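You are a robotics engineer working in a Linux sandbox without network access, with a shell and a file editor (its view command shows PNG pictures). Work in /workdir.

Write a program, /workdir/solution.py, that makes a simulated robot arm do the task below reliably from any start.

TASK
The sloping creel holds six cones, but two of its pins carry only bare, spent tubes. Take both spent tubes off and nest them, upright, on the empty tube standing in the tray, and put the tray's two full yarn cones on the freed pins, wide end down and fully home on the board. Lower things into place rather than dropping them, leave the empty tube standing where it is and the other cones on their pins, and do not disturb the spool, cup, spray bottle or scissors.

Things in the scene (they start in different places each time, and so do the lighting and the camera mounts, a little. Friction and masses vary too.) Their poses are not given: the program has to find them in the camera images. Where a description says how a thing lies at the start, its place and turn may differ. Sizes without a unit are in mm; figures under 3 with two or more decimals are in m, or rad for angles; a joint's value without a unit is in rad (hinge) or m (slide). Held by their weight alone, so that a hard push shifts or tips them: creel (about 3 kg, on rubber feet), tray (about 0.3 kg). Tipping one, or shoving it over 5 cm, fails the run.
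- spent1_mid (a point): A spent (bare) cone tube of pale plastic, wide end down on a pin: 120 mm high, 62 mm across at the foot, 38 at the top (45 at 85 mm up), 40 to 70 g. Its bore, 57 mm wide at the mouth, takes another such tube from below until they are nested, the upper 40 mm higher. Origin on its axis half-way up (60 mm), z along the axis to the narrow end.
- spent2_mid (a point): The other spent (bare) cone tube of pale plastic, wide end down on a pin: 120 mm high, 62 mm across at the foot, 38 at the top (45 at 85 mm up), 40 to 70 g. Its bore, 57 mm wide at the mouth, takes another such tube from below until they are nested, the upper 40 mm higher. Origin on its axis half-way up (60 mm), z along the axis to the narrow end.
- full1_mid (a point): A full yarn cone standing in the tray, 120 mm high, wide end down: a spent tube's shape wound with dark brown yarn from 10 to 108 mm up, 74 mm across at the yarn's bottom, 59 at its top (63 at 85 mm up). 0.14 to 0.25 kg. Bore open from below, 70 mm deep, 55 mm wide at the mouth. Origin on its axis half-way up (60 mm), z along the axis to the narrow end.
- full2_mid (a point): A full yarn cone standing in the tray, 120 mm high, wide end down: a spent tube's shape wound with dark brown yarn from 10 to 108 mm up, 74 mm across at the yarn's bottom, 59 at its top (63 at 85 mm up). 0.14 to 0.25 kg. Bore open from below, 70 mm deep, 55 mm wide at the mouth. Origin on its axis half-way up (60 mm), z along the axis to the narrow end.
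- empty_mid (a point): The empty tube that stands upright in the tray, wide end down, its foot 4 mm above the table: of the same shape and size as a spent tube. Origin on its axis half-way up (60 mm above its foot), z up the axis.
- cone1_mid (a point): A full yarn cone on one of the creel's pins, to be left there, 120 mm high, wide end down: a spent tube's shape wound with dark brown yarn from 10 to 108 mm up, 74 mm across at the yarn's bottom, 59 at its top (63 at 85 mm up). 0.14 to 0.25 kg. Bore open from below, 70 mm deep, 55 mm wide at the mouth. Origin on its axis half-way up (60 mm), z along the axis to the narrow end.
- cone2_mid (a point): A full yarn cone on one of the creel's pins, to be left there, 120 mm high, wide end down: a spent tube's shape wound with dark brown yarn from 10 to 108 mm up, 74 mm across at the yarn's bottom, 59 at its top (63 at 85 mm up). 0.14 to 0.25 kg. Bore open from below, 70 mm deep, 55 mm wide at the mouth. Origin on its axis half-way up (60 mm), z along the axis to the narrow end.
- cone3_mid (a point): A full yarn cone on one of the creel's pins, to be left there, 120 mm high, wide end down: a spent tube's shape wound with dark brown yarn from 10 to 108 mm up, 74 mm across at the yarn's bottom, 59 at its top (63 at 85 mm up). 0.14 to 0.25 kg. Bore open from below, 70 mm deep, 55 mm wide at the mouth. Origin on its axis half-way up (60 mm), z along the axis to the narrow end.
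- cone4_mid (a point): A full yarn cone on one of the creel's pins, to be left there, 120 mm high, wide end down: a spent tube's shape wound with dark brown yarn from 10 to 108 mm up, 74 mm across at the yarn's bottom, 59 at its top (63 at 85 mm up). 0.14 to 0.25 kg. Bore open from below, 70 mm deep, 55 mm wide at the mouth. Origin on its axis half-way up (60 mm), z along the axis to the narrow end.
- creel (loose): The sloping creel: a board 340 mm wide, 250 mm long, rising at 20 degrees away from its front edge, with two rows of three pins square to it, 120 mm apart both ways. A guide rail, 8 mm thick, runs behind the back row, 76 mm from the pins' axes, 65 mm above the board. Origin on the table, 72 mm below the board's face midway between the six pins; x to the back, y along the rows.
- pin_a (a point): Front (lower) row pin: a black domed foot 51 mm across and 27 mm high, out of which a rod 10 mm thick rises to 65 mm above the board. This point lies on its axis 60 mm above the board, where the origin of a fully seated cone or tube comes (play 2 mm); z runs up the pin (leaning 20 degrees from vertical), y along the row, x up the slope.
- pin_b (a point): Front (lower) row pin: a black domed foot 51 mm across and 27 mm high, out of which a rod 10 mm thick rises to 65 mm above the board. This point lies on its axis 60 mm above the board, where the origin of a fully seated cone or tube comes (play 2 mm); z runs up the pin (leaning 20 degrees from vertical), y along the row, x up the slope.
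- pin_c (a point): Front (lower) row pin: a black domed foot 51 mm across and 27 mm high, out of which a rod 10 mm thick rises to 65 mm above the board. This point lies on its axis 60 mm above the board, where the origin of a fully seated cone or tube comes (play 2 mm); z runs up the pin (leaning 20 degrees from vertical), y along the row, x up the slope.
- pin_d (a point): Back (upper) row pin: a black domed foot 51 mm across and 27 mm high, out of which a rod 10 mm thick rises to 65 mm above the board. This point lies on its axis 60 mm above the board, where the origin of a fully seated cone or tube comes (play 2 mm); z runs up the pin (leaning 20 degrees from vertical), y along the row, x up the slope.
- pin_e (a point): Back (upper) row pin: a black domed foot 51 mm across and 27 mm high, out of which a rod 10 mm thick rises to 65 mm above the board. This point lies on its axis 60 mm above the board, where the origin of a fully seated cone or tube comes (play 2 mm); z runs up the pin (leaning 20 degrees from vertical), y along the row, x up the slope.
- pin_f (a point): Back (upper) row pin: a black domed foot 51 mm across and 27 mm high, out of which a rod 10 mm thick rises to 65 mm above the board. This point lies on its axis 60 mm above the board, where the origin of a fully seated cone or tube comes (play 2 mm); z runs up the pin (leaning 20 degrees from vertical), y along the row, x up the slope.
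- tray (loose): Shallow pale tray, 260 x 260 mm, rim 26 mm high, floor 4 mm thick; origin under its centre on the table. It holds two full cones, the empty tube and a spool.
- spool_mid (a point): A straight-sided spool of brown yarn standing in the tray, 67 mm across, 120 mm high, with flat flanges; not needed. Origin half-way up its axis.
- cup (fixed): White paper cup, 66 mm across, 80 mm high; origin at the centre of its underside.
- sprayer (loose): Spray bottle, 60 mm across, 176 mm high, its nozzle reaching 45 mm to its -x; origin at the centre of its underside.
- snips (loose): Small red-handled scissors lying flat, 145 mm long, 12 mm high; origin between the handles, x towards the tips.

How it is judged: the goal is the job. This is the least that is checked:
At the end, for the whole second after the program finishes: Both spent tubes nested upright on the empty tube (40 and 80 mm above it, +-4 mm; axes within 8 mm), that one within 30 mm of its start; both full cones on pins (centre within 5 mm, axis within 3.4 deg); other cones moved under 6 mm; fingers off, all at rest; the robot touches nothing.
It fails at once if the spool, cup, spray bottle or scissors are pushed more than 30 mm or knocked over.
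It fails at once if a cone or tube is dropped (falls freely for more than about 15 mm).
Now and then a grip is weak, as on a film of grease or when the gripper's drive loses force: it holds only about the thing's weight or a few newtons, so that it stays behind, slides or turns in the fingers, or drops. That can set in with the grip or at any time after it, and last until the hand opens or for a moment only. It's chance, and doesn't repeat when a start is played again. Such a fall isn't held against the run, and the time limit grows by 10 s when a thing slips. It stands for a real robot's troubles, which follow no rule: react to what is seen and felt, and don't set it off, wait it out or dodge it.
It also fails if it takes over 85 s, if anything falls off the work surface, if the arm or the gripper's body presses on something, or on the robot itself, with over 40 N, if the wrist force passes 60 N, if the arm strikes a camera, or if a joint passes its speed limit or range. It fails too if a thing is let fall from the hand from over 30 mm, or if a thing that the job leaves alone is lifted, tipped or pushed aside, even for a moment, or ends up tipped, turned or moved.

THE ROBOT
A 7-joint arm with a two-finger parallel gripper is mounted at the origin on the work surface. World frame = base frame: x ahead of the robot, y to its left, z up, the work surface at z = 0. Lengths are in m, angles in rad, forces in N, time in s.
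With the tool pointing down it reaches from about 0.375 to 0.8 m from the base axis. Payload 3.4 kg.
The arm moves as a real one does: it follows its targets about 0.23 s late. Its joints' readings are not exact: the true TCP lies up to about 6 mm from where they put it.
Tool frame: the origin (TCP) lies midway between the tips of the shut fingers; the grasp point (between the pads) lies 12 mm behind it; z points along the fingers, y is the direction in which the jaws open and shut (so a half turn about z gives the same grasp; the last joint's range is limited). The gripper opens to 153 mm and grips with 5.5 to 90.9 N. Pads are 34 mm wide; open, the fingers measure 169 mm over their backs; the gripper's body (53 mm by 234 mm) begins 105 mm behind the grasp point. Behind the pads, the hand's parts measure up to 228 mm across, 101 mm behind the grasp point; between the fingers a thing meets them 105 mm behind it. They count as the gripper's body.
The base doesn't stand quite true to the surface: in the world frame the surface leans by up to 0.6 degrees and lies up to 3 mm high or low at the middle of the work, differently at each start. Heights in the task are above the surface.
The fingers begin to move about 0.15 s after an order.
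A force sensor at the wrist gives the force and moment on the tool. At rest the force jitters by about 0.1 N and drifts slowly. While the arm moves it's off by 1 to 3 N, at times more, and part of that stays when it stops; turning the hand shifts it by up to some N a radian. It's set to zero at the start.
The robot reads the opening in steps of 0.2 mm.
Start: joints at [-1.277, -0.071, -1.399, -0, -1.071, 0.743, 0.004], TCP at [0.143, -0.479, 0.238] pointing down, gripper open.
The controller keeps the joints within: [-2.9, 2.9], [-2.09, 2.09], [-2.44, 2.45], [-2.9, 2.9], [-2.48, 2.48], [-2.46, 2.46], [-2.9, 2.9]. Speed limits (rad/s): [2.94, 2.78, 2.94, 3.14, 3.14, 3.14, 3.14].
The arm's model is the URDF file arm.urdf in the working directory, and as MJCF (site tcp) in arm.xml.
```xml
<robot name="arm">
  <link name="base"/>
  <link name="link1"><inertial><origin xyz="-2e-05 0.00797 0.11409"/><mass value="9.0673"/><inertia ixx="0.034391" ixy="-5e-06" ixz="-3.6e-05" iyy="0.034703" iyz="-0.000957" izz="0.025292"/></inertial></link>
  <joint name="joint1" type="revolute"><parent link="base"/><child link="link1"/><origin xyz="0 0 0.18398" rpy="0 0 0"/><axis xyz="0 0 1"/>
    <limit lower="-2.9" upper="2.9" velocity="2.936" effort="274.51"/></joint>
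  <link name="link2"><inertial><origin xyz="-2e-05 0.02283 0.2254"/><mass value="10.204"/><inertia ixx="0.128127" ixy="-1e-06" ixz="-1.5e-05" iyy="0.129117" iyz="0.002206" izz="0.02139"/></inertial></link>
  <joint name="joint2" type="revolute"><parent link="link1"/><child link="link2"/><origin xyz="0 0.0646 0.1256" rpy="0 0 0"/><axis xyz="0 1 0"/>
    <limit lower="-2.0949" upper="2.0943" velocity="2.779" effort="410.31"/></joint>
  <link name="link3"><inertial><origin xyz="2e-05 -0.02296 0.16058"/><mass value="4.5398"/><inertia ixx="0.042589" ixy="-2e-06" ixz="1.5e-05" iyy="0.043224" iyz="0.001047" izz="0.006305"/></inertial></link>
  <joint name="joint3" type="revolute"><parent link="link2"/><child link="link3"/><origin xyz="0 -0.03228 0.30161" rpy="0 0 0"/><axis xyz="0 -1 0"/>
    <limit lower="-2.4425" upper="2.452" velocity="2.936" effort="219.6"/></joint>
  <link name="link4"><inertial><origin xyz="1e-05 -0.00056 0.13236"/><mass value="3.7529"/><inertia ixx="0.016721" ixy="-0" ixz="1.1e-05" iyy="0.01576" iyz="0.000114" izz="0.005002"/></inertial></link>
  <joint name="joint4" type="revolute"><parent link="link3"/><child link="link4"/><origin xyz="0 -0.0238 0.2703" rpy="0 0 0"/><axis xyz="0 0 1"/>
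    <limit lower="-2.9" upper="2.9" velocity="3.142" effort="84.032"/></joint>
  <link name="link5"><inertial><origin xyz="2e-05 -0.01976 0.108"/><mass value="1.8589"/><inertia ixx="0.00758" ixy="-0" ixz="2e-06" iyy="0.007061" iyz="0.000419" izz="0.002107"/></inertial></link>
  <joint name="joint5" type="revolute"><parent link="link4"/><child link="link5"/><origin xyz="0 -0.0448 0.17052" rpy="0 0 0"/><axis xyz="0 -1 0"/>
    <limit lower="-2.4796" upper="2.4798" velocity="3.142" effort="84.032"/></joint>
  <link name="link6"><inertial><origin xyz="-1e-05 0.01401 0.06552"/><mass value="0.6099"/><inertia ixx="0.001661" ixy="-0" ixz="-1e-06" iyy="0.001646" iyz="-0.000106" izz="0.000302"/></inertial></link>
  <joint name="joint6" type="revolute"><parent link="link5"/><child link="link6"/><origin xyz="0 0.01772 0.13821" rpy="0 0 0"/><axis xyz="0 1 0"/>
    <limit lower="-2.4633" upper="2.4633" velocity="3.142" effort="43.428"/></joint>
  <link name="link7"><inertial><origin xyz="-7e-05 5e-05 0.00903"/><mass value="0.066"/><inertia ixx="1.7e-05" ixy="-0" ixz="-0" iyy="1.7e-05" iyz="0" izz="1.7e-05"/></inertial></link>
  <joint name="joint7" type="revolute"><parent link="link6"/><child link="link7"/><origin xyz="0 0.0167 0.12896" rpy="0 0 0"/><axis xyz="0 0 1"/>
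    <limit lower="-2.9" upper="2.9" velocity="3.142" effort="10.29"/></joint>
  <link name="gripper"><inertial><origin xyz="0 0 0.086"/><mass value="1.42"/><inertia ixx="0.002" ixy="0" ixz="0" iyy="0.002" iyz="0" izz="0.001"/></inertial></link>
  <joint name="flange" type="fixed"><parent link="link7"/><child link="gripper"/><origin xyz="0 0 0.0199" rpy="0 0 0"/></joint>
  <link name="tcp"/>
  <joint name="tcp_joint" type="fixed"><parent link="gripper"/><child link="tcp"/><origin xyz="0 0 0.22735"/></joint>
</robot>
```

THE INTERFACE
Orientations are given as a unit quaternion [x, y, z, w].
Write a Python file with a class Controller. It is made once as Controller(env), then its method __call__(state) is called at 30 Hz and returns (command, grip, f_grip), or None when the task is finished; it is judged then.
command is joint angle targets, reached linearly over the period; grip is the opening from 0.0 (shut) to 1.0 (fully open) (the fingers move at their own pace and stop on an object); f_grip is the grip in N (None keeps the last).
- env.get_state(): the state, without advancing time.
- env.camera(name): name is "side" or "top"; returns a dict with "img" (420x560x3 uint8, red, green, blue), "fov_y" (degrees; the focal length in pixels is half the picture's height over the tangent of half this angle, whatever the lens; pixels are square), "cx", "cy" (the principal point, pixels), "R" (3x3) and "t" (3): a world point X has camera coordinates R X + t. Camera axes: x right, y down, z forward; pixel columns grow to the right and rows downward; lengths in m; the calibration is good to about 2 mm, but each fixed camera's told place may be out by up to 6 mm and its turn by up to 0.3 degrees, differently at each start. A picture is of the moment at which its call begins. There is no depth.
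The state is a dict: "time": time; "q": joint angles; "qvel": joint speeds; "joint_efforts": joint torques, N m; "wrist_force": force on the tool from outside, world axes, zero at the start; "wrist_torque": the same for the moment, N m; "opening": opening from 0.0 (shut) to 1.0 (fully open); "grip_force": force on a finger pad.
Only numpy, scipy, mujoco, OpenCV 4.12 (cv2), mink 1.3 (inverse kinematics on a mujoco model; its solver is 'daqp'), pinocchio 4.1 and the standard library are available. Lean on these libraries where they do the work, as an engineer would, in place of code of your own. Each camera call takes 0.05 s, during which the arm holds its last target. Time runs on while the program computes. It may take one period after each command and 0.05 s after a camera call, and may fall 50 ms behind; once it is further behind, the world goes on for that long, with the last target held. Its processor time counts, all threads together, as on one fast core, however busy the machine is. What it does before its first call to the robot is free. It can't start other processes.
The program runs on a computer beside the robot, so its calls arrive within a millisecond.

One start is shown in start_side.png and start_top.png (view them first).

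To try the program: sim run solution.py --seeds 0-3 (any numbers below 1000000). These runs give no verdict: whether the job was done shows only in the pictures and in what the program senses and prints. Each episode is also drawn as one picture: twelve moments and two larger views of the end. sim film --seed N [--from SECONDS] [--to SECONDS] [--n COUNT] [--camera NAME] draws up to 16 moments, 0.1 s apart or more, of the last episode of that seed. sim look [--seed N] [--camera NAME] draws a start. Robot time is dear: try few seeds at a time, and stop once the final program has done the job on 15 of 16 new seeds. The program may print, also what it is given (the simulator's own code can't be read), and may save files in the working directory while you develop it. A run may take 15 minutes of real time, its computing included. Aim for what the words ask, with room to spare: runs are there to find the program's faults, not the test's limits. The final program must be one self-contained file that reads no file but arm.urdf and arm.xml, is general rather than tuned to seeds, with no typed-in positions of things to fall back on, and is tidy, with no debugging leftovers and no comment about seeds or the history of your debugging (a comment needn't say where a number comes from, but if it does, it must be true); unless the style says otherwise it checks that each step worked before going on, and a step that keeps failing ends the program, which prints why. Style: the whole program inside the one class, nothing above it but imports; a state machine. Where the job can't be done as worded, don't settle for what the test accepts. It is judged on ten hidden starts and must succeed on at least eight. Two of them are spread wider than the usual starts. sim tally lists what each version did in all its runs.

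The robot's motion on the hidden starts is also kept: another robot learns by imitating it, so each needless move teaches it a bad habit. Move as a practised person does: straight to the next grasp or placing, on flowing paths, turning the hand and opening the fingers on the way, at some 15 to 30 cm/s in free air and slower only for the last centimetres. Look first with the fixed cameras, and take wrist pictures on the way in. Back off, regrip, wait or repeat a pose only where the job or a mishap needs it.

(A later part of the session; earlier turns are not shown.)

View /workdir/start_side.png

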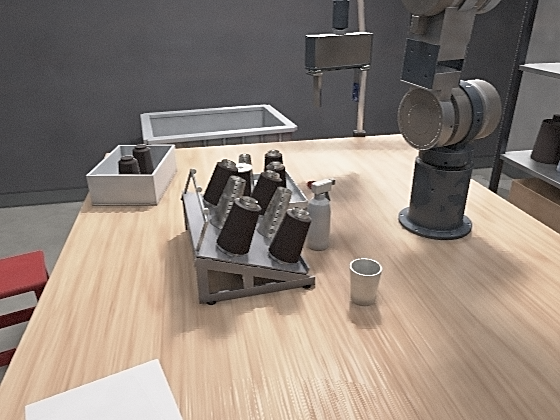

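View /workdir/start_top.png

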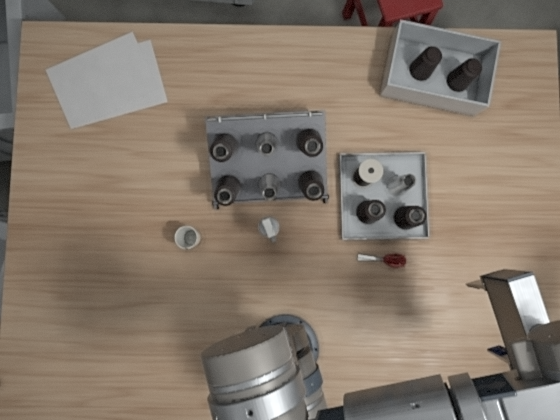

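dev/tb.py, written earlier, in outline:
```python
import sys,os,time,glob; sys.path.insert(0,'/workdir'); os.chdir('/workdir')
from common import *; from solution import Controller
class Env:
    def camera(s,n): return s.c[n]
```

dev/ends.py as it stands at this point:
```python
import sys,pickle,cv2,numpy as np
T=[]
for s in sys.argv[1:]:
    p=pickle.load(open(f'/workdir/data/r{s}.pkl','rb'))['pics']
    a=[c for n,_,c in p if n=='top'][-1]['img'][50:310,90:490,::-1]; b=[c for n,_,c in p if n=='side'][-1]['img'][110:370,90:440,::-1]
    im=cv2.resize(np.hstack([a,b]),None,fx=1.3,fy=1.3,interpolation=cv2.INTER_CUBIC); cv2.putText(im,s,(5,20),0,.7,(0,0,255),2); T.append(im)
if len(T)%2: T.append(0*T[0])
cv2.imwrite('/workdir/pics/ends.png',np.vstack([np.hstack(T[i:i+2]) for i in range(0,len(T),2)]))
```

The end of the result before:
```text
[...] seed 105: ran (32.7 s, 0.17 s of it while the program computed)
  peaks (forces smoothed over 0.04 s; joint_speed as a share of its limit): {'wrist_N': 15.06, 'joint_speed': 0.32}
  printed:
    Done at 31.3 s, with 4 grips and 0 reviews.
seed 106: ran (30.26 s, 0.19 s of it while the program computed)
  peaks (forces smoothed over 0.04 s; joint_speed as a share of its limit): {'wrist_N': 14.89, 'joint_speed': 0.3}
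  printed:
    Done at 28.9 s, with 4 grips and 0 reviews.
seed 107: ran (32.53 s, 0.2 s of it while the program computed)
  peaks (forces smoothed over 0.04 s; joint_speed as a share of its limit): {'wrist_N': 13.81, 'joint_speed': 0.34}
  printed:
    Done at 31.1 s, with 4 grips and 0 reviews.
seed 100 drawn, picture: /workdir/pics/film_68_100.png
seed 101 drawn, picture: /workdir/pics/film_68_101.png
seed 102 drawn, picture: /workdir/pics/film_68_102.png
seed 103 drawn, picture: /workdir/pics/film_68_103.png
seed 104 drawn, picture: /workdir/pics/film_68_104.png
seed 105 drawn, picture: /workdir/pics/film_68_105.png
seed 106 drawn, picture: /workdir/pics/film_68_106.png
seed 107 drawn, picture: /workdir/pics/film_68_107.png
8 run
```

```bash
cd /workdir && cat > dev/sheet.py <<'P'
import sys,glob,cv2,numpy as np
T=[]
for s in sys.argv[1:]:
    im=cv2.imread(sorted(glob.glob(f'/workdir/pics/film_*_{s}.png'))[-1]); e=im[675:].copy()
    e[-150:,600:800]=cv2.resize(im[:225,:300],(200,150)); cv2.putText(e,s,(5,45),0,1,(0,0,255),2); T.append(e)
cv2.imwrite('/workdir/pics/ends.png',np.vstack(T))
P
python3 dev/sheet.py 100 101 102 103; cp pics/ends.png pics/e1.png; python3 dev/sheet.py 104 105 106 107; cp pics/ends.png pics/e2.png; sim tally | tail -4
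```

View /workdir/pics/e1.png

View /workdir/pics/e2.png

```text
version 10, dev/logged.py: 8 runs, on seeds 20-27; peak wrist force 42 N, highest fall 1 mm, largest shift of a thing to be left alone 3 mm
version 11, dev/logged.py: 10 runs, on seeds 21-24,30-35; peak wrist force 26 N, highest fall 0 mm, largest shift of a thing to be left alone 5 mm
version 12, dev/logged.py: 2 runs, on seeds 36-37; peak wrist force 16 N, highest fall 5 mm, largest shift of a thing to be left alone 2 mm
version 13, solution.py as it stands: 8 runs, on seeds 100-107; peak wrist force 24 N, highest fall 0 mm, largest shift of a thing to be left alone 5 mm
```

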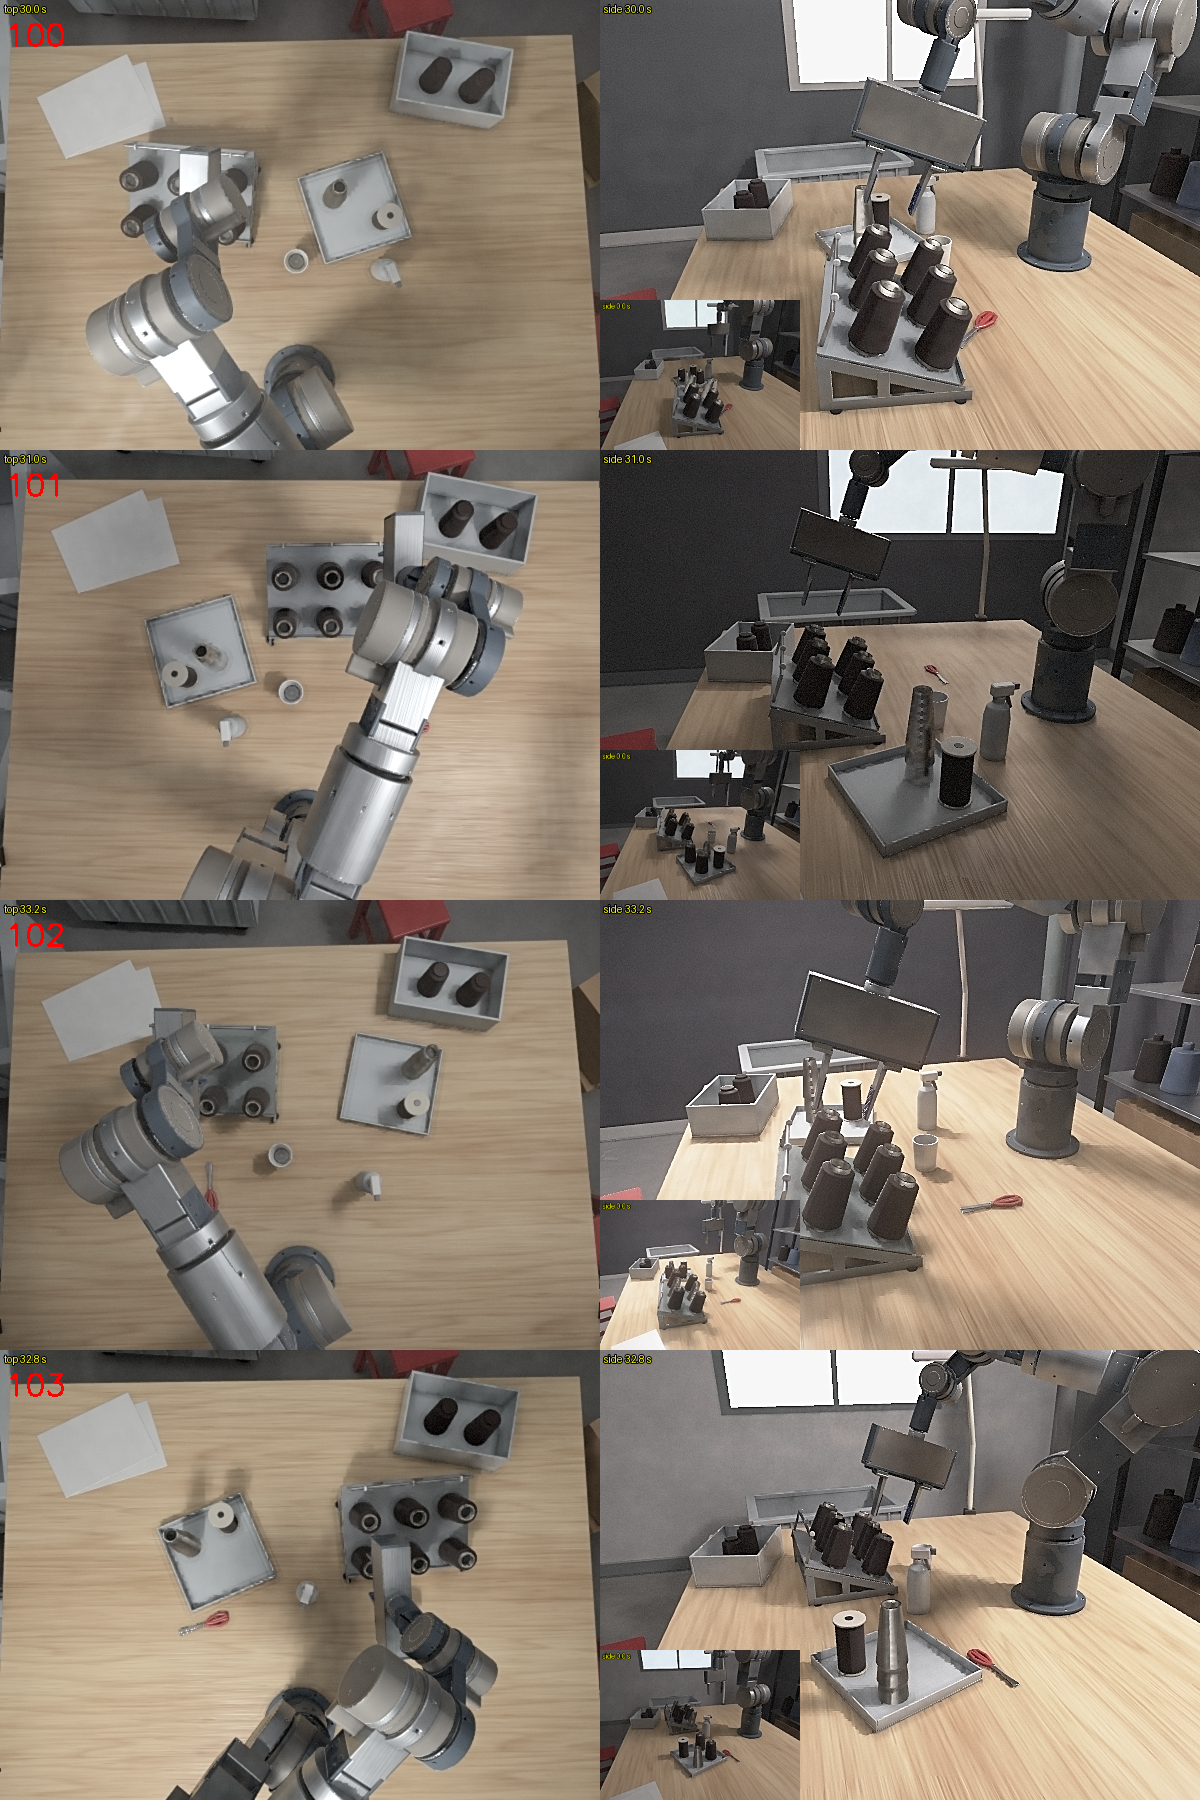

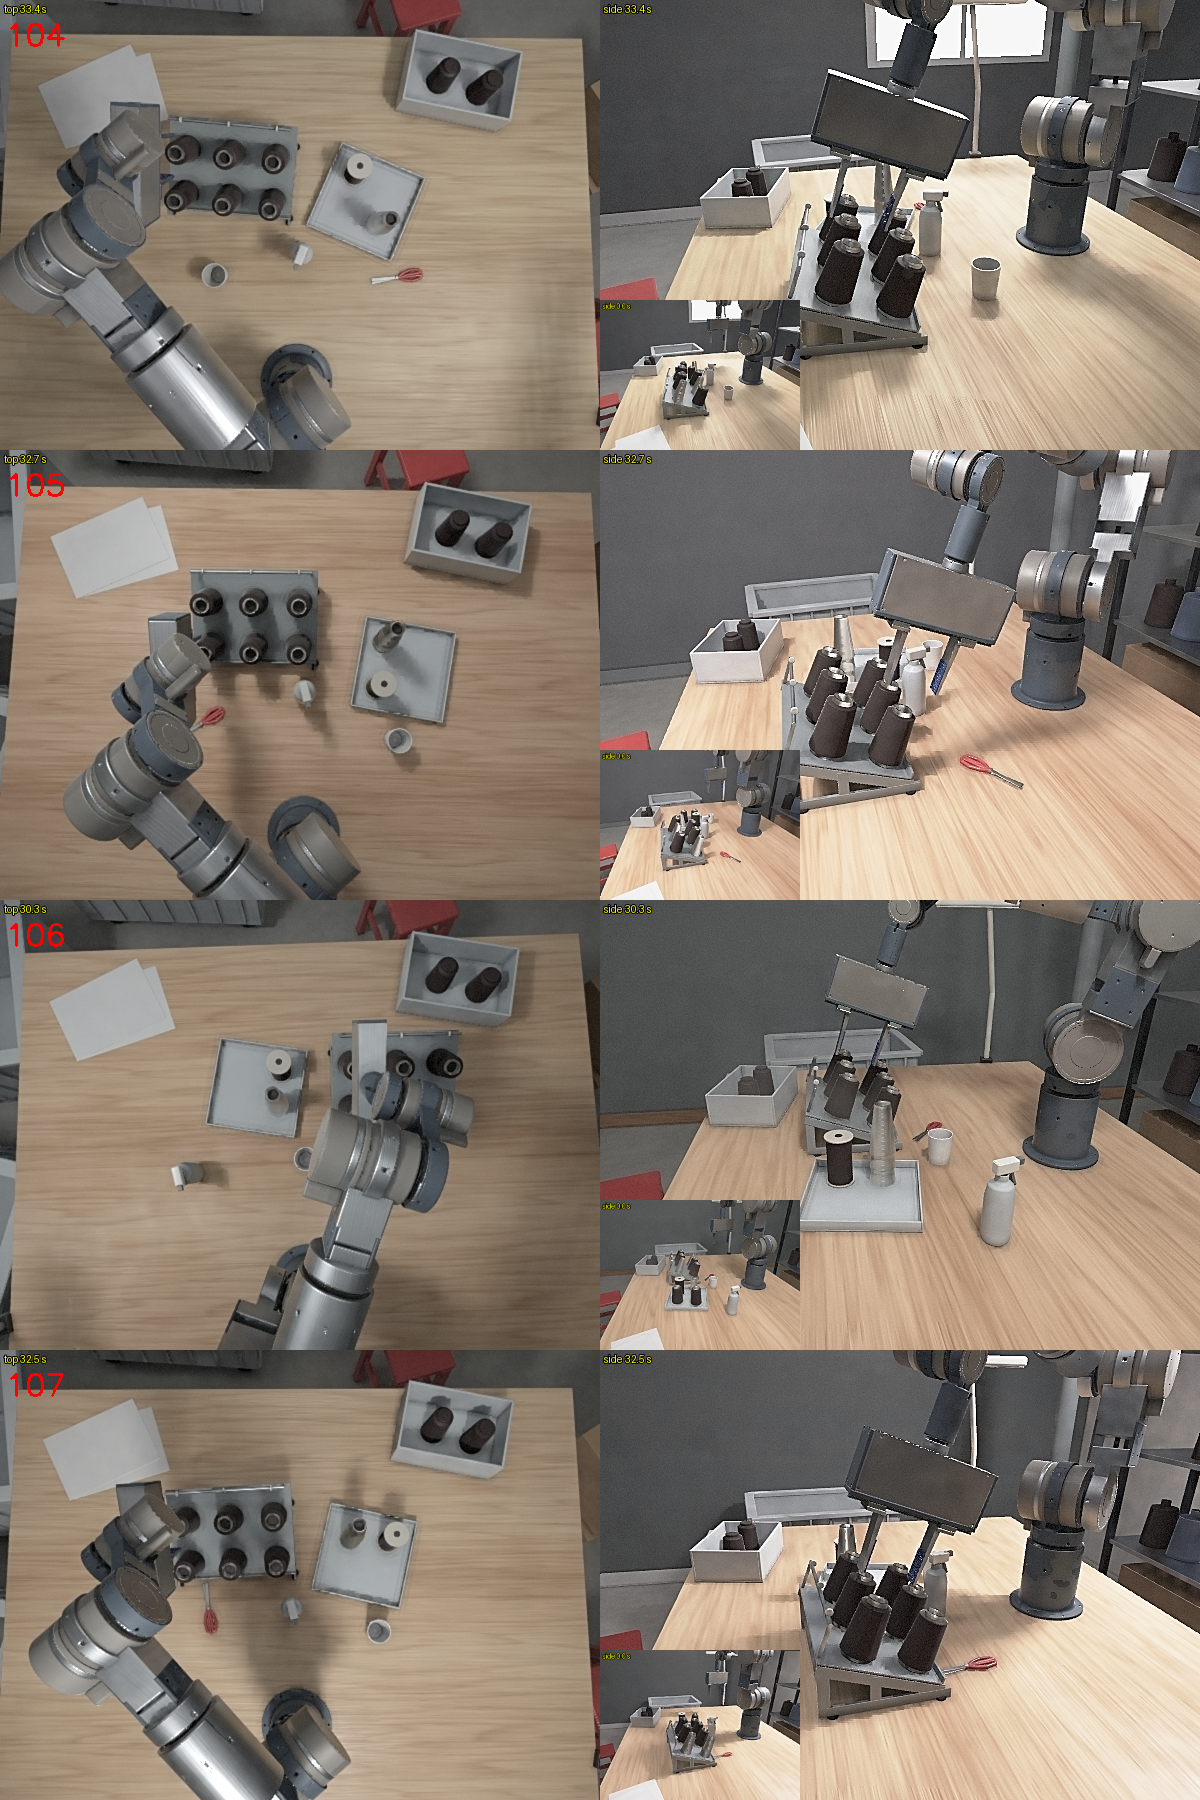

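```bash
cd /workdir/dev && cat > mv.py <<'P'
from tb import *
T=[]
for sd in [21,22,23,24,30,31,32,33,34,35,36,37]:
    D=pickle.load(open(f'data/r{sd}.pkl','rb')); P=D['pics']; e=Env(); e.c={'top':P[0][2],'side':P[1][2]}; c=Controller(e); v0=c._look('top'); c._read_scene(v0)
    tops=[p for p in P if p[0]=='top' and p[1]['time']>20]; out=[]
    for t in c.things:
        if t.wanted or t is c.empty: continue
        f,a=c._where(t); f0,q0=c._find_upright(v0,t.kind,f,a,.012); R=[]
        for p in tops:
            e.c['top']=p[2]; f1,q=c._find_upright(c._look('top'),t.kind,f0,a,.012); R.append((q,np.linalg.norm(f1-f0)*1e3))
        q,d=max(R); out.append(f'{t.kind}{t.site}:'+(f'{d:.1f}' if q>.8*q0 else '-'))
    print(sd,' '.join(out))
    if sd in(24,30,31,32,33,35):
        c.estimate=D['est']; c.layout=c._layout(c.estimate); w=c._look('side'); f,a=c._where(c.empty); N=60; o=np.rint(c._project(w,f+.04*a)).astype(int)-N//2
        A,B=(cv2.resize(s['img'][o[1]:o[1]+N,o[0]:o[0]+N,::-1],None,fx=5,fy=5,interpolation=cv2.INTER_CUBIC) for s in(P[1][2],P[-1][2]))
        for im in(A,B):
            for u in c._project(w,c._circle(f,a,0,.031,12)): cv2.circle(im,tuple(np.rint((u-o+.5)*5-.5).astype(int)),1,(0,0,255),-1)
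        T.append(np.vstack([A,B]))
cv2.imwrite('pics/by.png',np.hstack(T))
P
python3 mv.py; python3 - <<'P'
import pickle,numpy as np
np.set_printoptions(precision=1,suppress=True)
for s in [21,22,23,24,30,31,32,33,34,35,36,37]:
    D=pickle.load(open(f'/workdir/data/r{s}.pkl','rb')); L=D['log']; t=np.array([l[0]['time'] for l in L]); o=[]
    for tr,n in D['marks']:
        i=np.searchsorted(t,tr-1e-6)
        if n=='release' and L[i][0]['opening']*153<53:
            T0=np.median([l[0]['wrist_torque'] for l in L[i-30:i-22]],0)
            o.append([ (np.cross([0,0,1],np.array(L[m][0]['wrist_torque'])-T0)/.29)[:2].round(1).tolist() for m in (i-12,i-6,i-2,i+3)])
    print(s,o)
P
```

View /workdir/pics/by.png

```text
21 cone0:0.4 cone1:0.4 cone3:0.0 cone5:0.0 spool6:0.0
22 cone0:1.0 cone2:0.4 cone3:0.0 cone4:0.0 spool6:0.0
23 cone0:0.4 cone2:0.4 cone3:0.0 cone4:0.0 spool6:0.4
24 cone1:0.4 cone2:0.0 cone3:0.6 cone5:0.0 spool6:0.0
30 cone1:0.6 cone2:1.0 cone4:0.6 cone5:0.9 spool6:1.0
31 cone0:0.9 cone2:0.0 cone3:0.4 cone4:0.4 spool6:0.0
32 cone1:0.0 cone2:0.4 cone3:0.4 cone5:0.4 spool6:0.0
33 cone1:0.0 cone2:0.0 cone3:0.4 cone5:0.4 spool6:0.0
34 cone1:0.4 cone2:0.4 cone3:0.0 cone4:0.0 spool6:0.0
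35 cone0:0.4 cone1:0.4 cone3:0.6 cone5:0.6 spool6:0.0
36 cone0:0.4 cone2:0.4 cone3:0.4 cone4:0.0 spool6:0.0
37 cone0:0.6 cone1:0.0 cone3:0.6 cone4:0.4 spool6:0.0
21 [[[0.1, -0.0], [0.1, 0.0], [0.1, 0.0], [-0.5, 1.0]], [[-0.0, -0.0], [0.0, -0.1], [0.0, -0.1], [-0.2, 0.3]]]
22 [[[0.1, 0.1], [0.1, 0.1], [0.2, 0.1], [-2.3, -0.0]], [[0.0, -0.0], [-0.0, 0.0], [-0.0, -0.0], [-2.4, -0.3]]]
23 [[[0.1, -0.1], [0.1, -0.1], [0.1, -0.2], [-1.9, 0.5]], [[0.0, -0.0], [0.0, -0.0], [-0.0, 0.0], [-1.8, 0.6]]]
24 [[[-0.0, 0.2], [-0.1, 0.2], [-0.1, 0.1], [-2.4, -0.1]], [[0.0, -0.0], [-0.0, -0.0], [-0.0, -0.0], [-2.2, -0.5]]]
30 [[[-0.1, -0.0], [-0.1, -0.0], [-0.0, -0.1], [-1.9, 0.1]], [[-0.0, -0.0], [-0.0, 0.0], [0.0, 0.1], [-1.1, 0.5]]]
31 [[[-0.0, -0.0], [0.0, -0.1], [0.0, -0.1], [-2.1, 0.1]], [[-0.0, 0.0], [0.0, -0.0], [0.0, 0.0], [-1.9, 0.1]]]
32 [[[-0.1, 0.2], [-0.2, 0.1], [-0.1, 0.2], [-2.1, 0.2]], [[-0.0, -0.0], [-0.0, 0.0], [-0.0, 0.0], [-1.7, -0.2]]]
33 [[[-0.0, -0.0], [-0.0, -0.0], [0.0, -0.0], [-2.3, 0.0]], [[0.0, 0.0], [0.0, -0.0], [0.0, -0.0], [-1.4, -0.2]]]
34 [[[0.0, -0.2], [0.1, -0.2], [0.1, -0.1], [-2.0, -0.2]], [[0.1, -0.2], [0.1, -0.3], [0.2, -0.4], [-0.9, -0.9]]]
35 [[[-0.0, -0.0], [0.0, 0.1], [0.1, 0.1], [-1.7, -0.1]], [[0.0, 0.1], [0.0, 0.0], [-0.0, 0.1], [-1.6, -0.1]]]
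36 [[[0.1, -0.1], [0.1, -0.1], [0.1, -0.1], [-1.9, 0.1]], [[-0.0, 0.0], [-0.0, 0.0], [0.0, 0.0], [-1.7, 0.2]]]
37 [[[-0.1, 0.1], [-0.0, 0.1], [-0.0, 0.1], [-2.2, 0.2]], [[-0.0, 0.0], [-0.0, 0.0], [-0.0, -0.0], [-1.4, -0.1]]]
```

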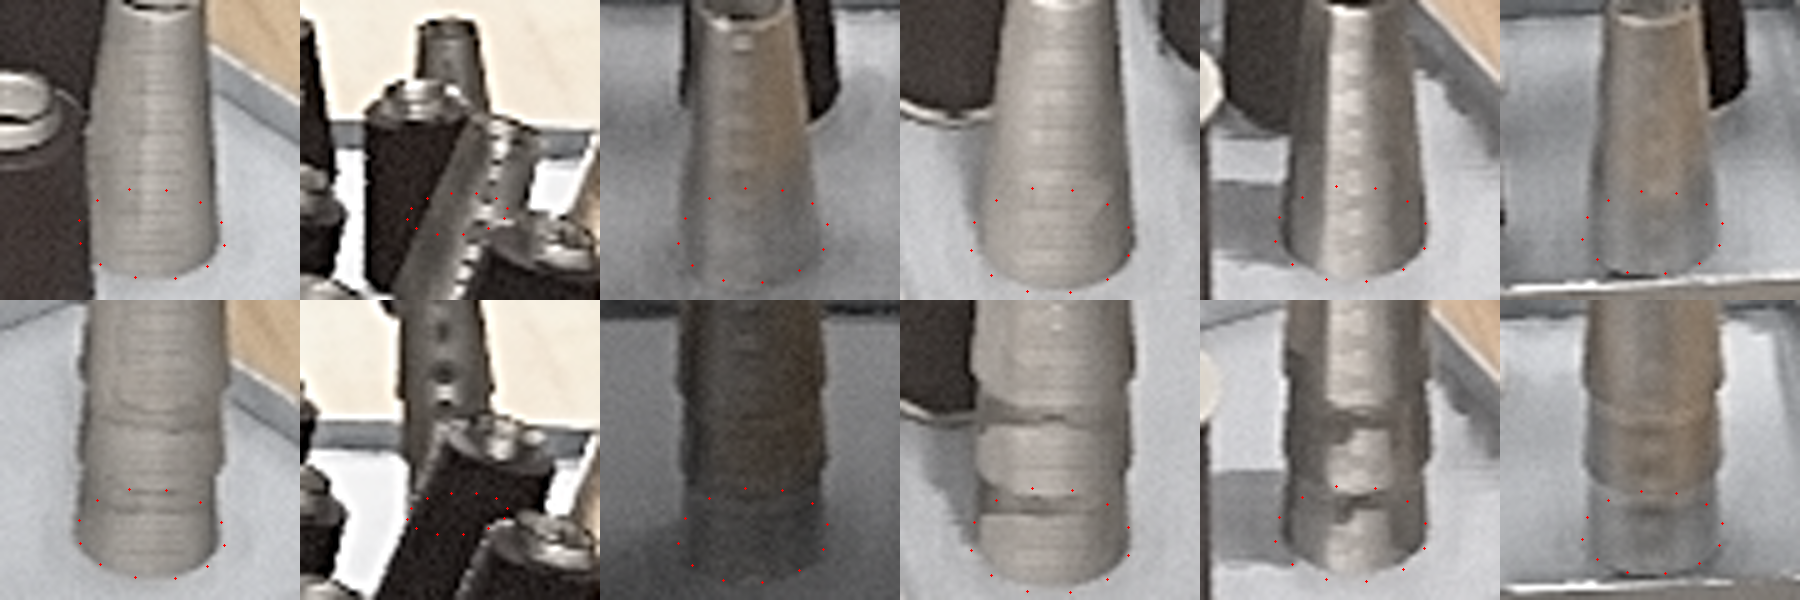

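```bash
cd /workdir/dev && cat > mv2.py <<'P'
from tb import *
from copy import copy
A=[]
for sd in [21,22,23,24,30,31,32,33,34,35,36,37]:
    D=pickle.load(open(f'data/r{sd}.pkl','rb')); P=D['pics']; e=Env(); e.c={'top':P[0][2],'side':P[1][2]}; c=Controller(e); c._read_scene(c._look('top'))
    c.estimate=D['est']; c.layout=c._layout(c.estimate); v0=c._look('top'); f,a=c._where(c.empty); f0=c._find_upright(v0,'tube',f,a,.012)[0]
    out=[]
    for h,ps in((.04,[p for p in P if p[0]=='top' and 14<p[1]['time']<21.5]),(.08,[P[-2]])):
        R=[]
        for p in ps:
            e.c['top']=p[2]; f1,q=c._find_upright(c._look('top'),'tube',f+h*a,a,.012); R.append((q,((f1-f-h*a)[:2]*1e3).tolist()))
        out+=max(R)[1]
    A.append(out); print(sd,f[:2],(f0-f)[:2]*1e3,np.array(out))
print(np.mean(A,0),np.std(A,0))
P
python3 mv2.py
```

```text
21 [ 0.36 -0.31] [ 0.   -0.44] [-0.44 -0.89 -0.89  0.  ]
22 [0.45 0.16] [0. 0.] [-2.22 -2.22 -1.78 -0.89]
23 [ 0.45 -0.35] [0. 0.] [-0.89  0.   -1.78  0.  ]
24 [0.4 0.3] [0. 0.] [-1.78 -1.33 -0.44 -2.22]
30 [ 0.53 -0.22] [0. 0.] [3.11 2.22 3.11 1.33]
31 [0.57 0.27] [0.   0.44] [-3.11 -3.56 -3.11 -2.22]
32 [0.48 0.34] [0.   0.44] [-0.89 -2.67  0.89 -3.56]
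33 [0.5  0.29] [0.44 0.  ] [-0.89 -3.11 -0.89 -2.67]
34 [ 0.53 -0.21] [0. 0.] [-1.78  1.33 -1.33  0.89]
35 [0.53 0.21] [-0.44  0.44] [-0.    0.    0.44 -0.44]
36 [ 0.43 -0.24] [0.   0.44] [-1.33  1.78 -0.44  2.22]
37 [0.54 0.21] [0. 0.] [ 0.   -2.22 -0.   -2.67]
[-0.85 -0.89 -0.52 -0.85] [1.48 1.88 1.51 1.74]
```

```bash
cd /workdir && sim run solution.py --seeds 108-115 | grep -v -e drawn -e printed: | sed 's/peaks (.*limit)://'; python3 dev/sheet.py 108 109 110 111; cp pics/ends.png pics/e1.png; python3 dev/sheet.py 112 113 114 115; cp pics/ends.png pics/e2.png; sim tally | tail -2
```

View /workdir/pics/e1.png

View /workdir/pics/e2.png

```text
seed 108: ran (30.52 s, 0.23 s of it while the program computed)
   {'wrist_N': 15.67, 'joint_speed': 0.39}
    Done at 29.1 s, with 4 grips and 0 reviews.
seed 109: ran (28.92 s, 0.28 s of it while the program computed)
   {'wrist_N': 17.44, 'joint_speed': 0.44}
    Done at 27.5 s, with 4 grips and 0 reviews.
seed 110: ran (29.01 s, 0.17 s of it while the program computed)
   {'wrist_N': 15.41, 'joint_speed': 0.31}
    Done at 27.6 s, with 4 grips and 0 reviews.
seed 111: ran (29.67 s, 0.23 s of it while the program computed)
   {'wrist_N': 17.79, 'joint_speed': 0.47}
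    Done at 28.3 s, with 4 grips and 0 reviews.
seed 112: ran (29.86 s, 0.16 s of it while the program computed)
   {'wrist_N': 19.22, 'joint_speed': 0.41}
    Done at 28.5 s, with 4 grips and 0 reviews.
seed 113: ran (28.62 s, 0.25 s of it while the program computed)
   {'wrist_N': 16.48, 'joint_speed': 0.38}
    Done at 27.2 s, with 4 grips and 0 reviews.
seed 114: ran (32.93 s, 0.33 s of it while the program computed)
   {'wrist_N': 16.18, 'joint_speed': 0.3}
    Done at 31.5 s, with 4 grips and 0 reviews.
seed 115: ran (27.44 s, 0.24 s of it while the program computed)
   {'wrist_N': 15.39, 'joint_speed': 0.37}
    Done at 26.0 s, with 4 grips and 0 reviews.
8 run
version 12, dev/logged.py: 2 runs, on seeds 36-37; peak wrist force 16 N, highest fall 5 mm, largest shift of a thing to be left alone 2 mm
version 13, solution.py as it stands: 16 runs, on seeds 100-115; peak wrist force 24 N, highest fall 0 mm, largest shift of a thing to be left alone 5 mm
```

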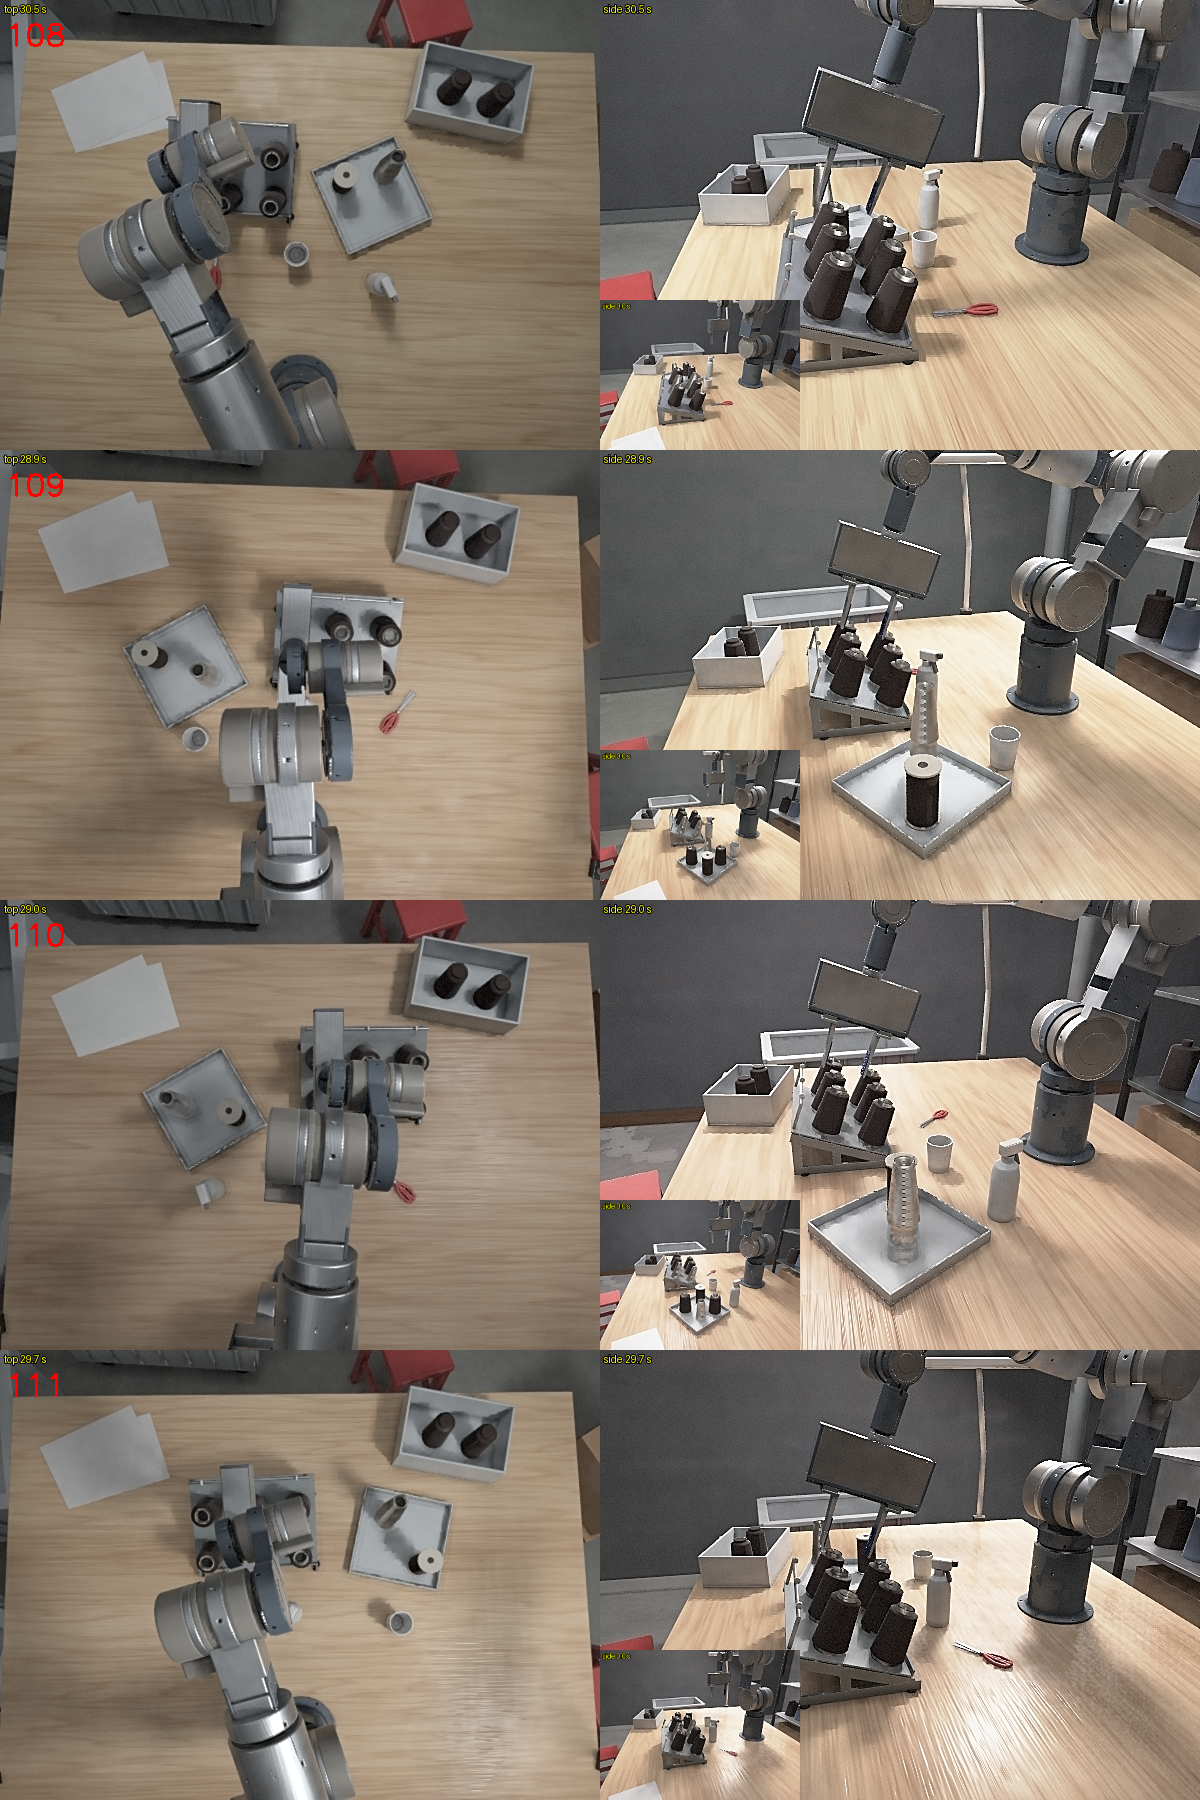

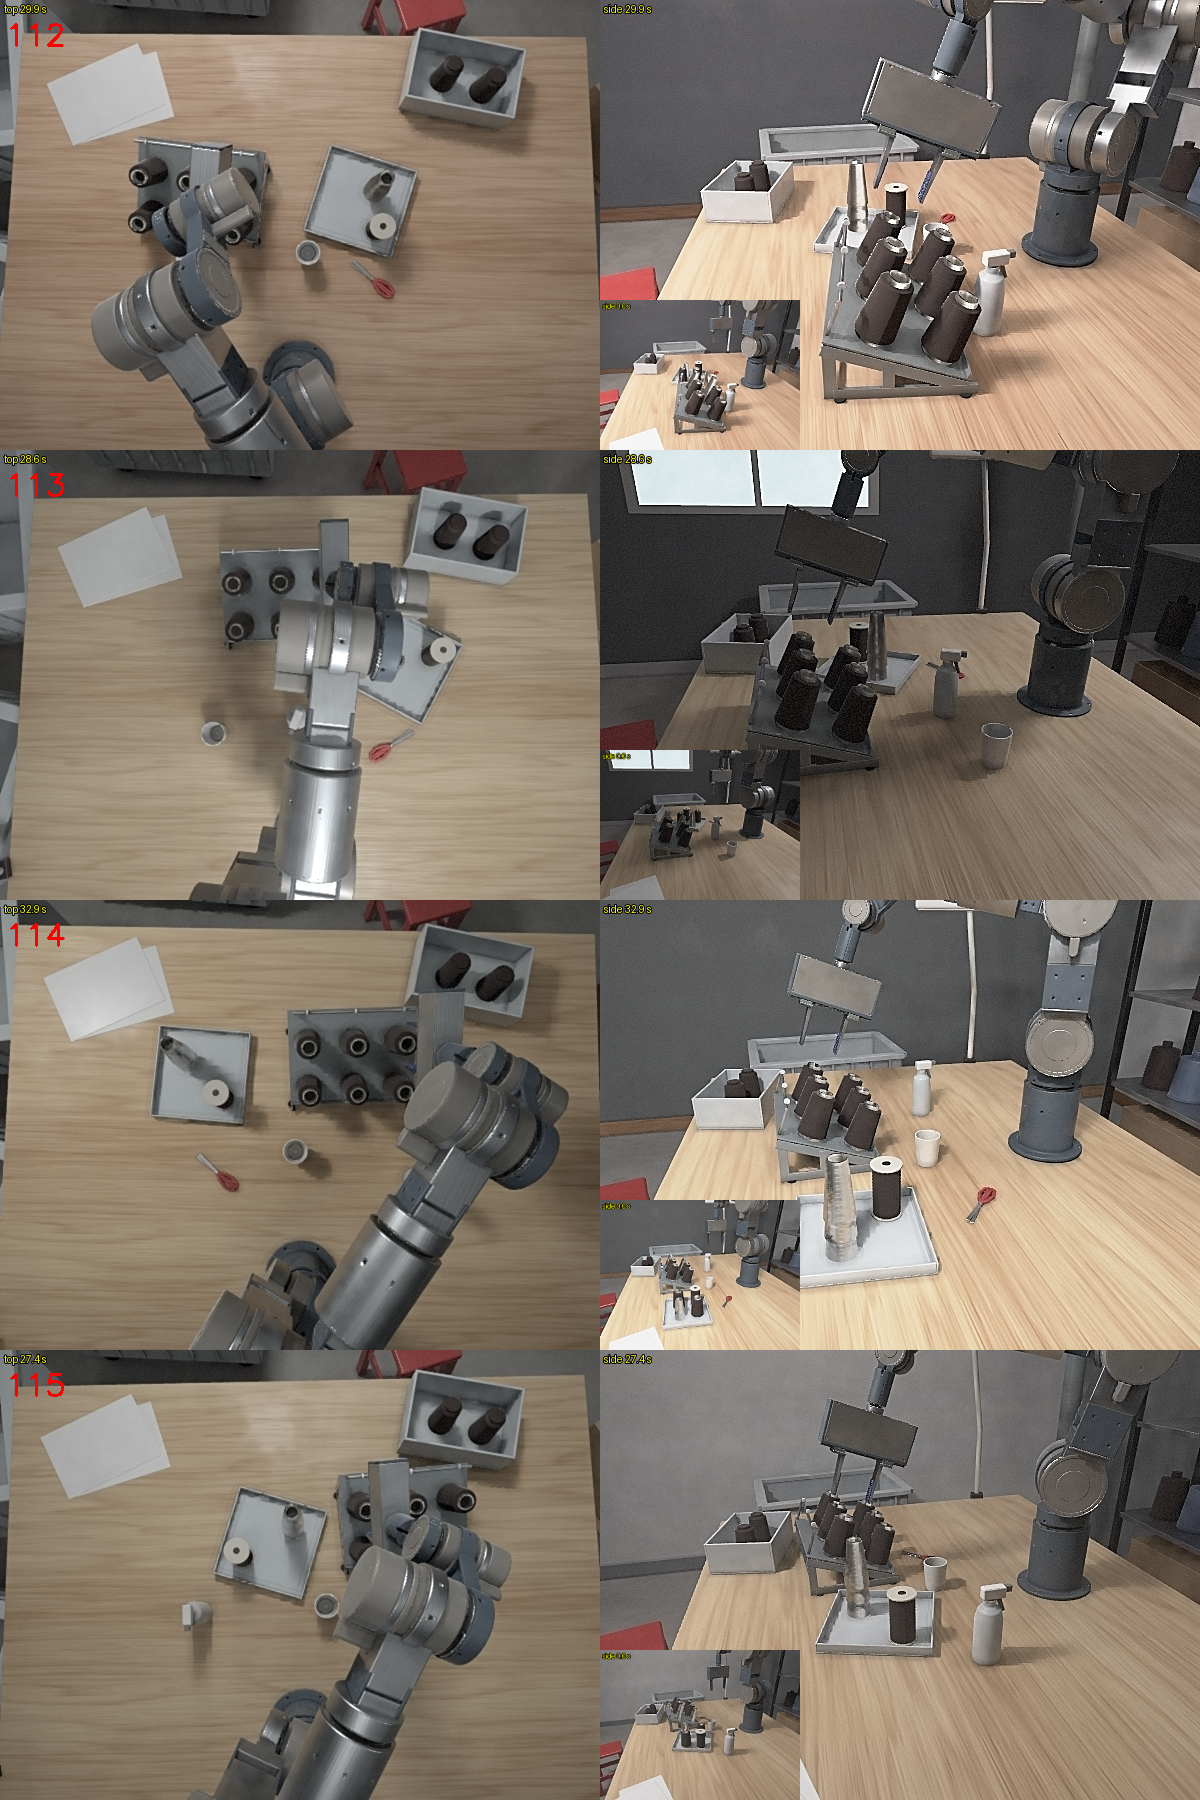

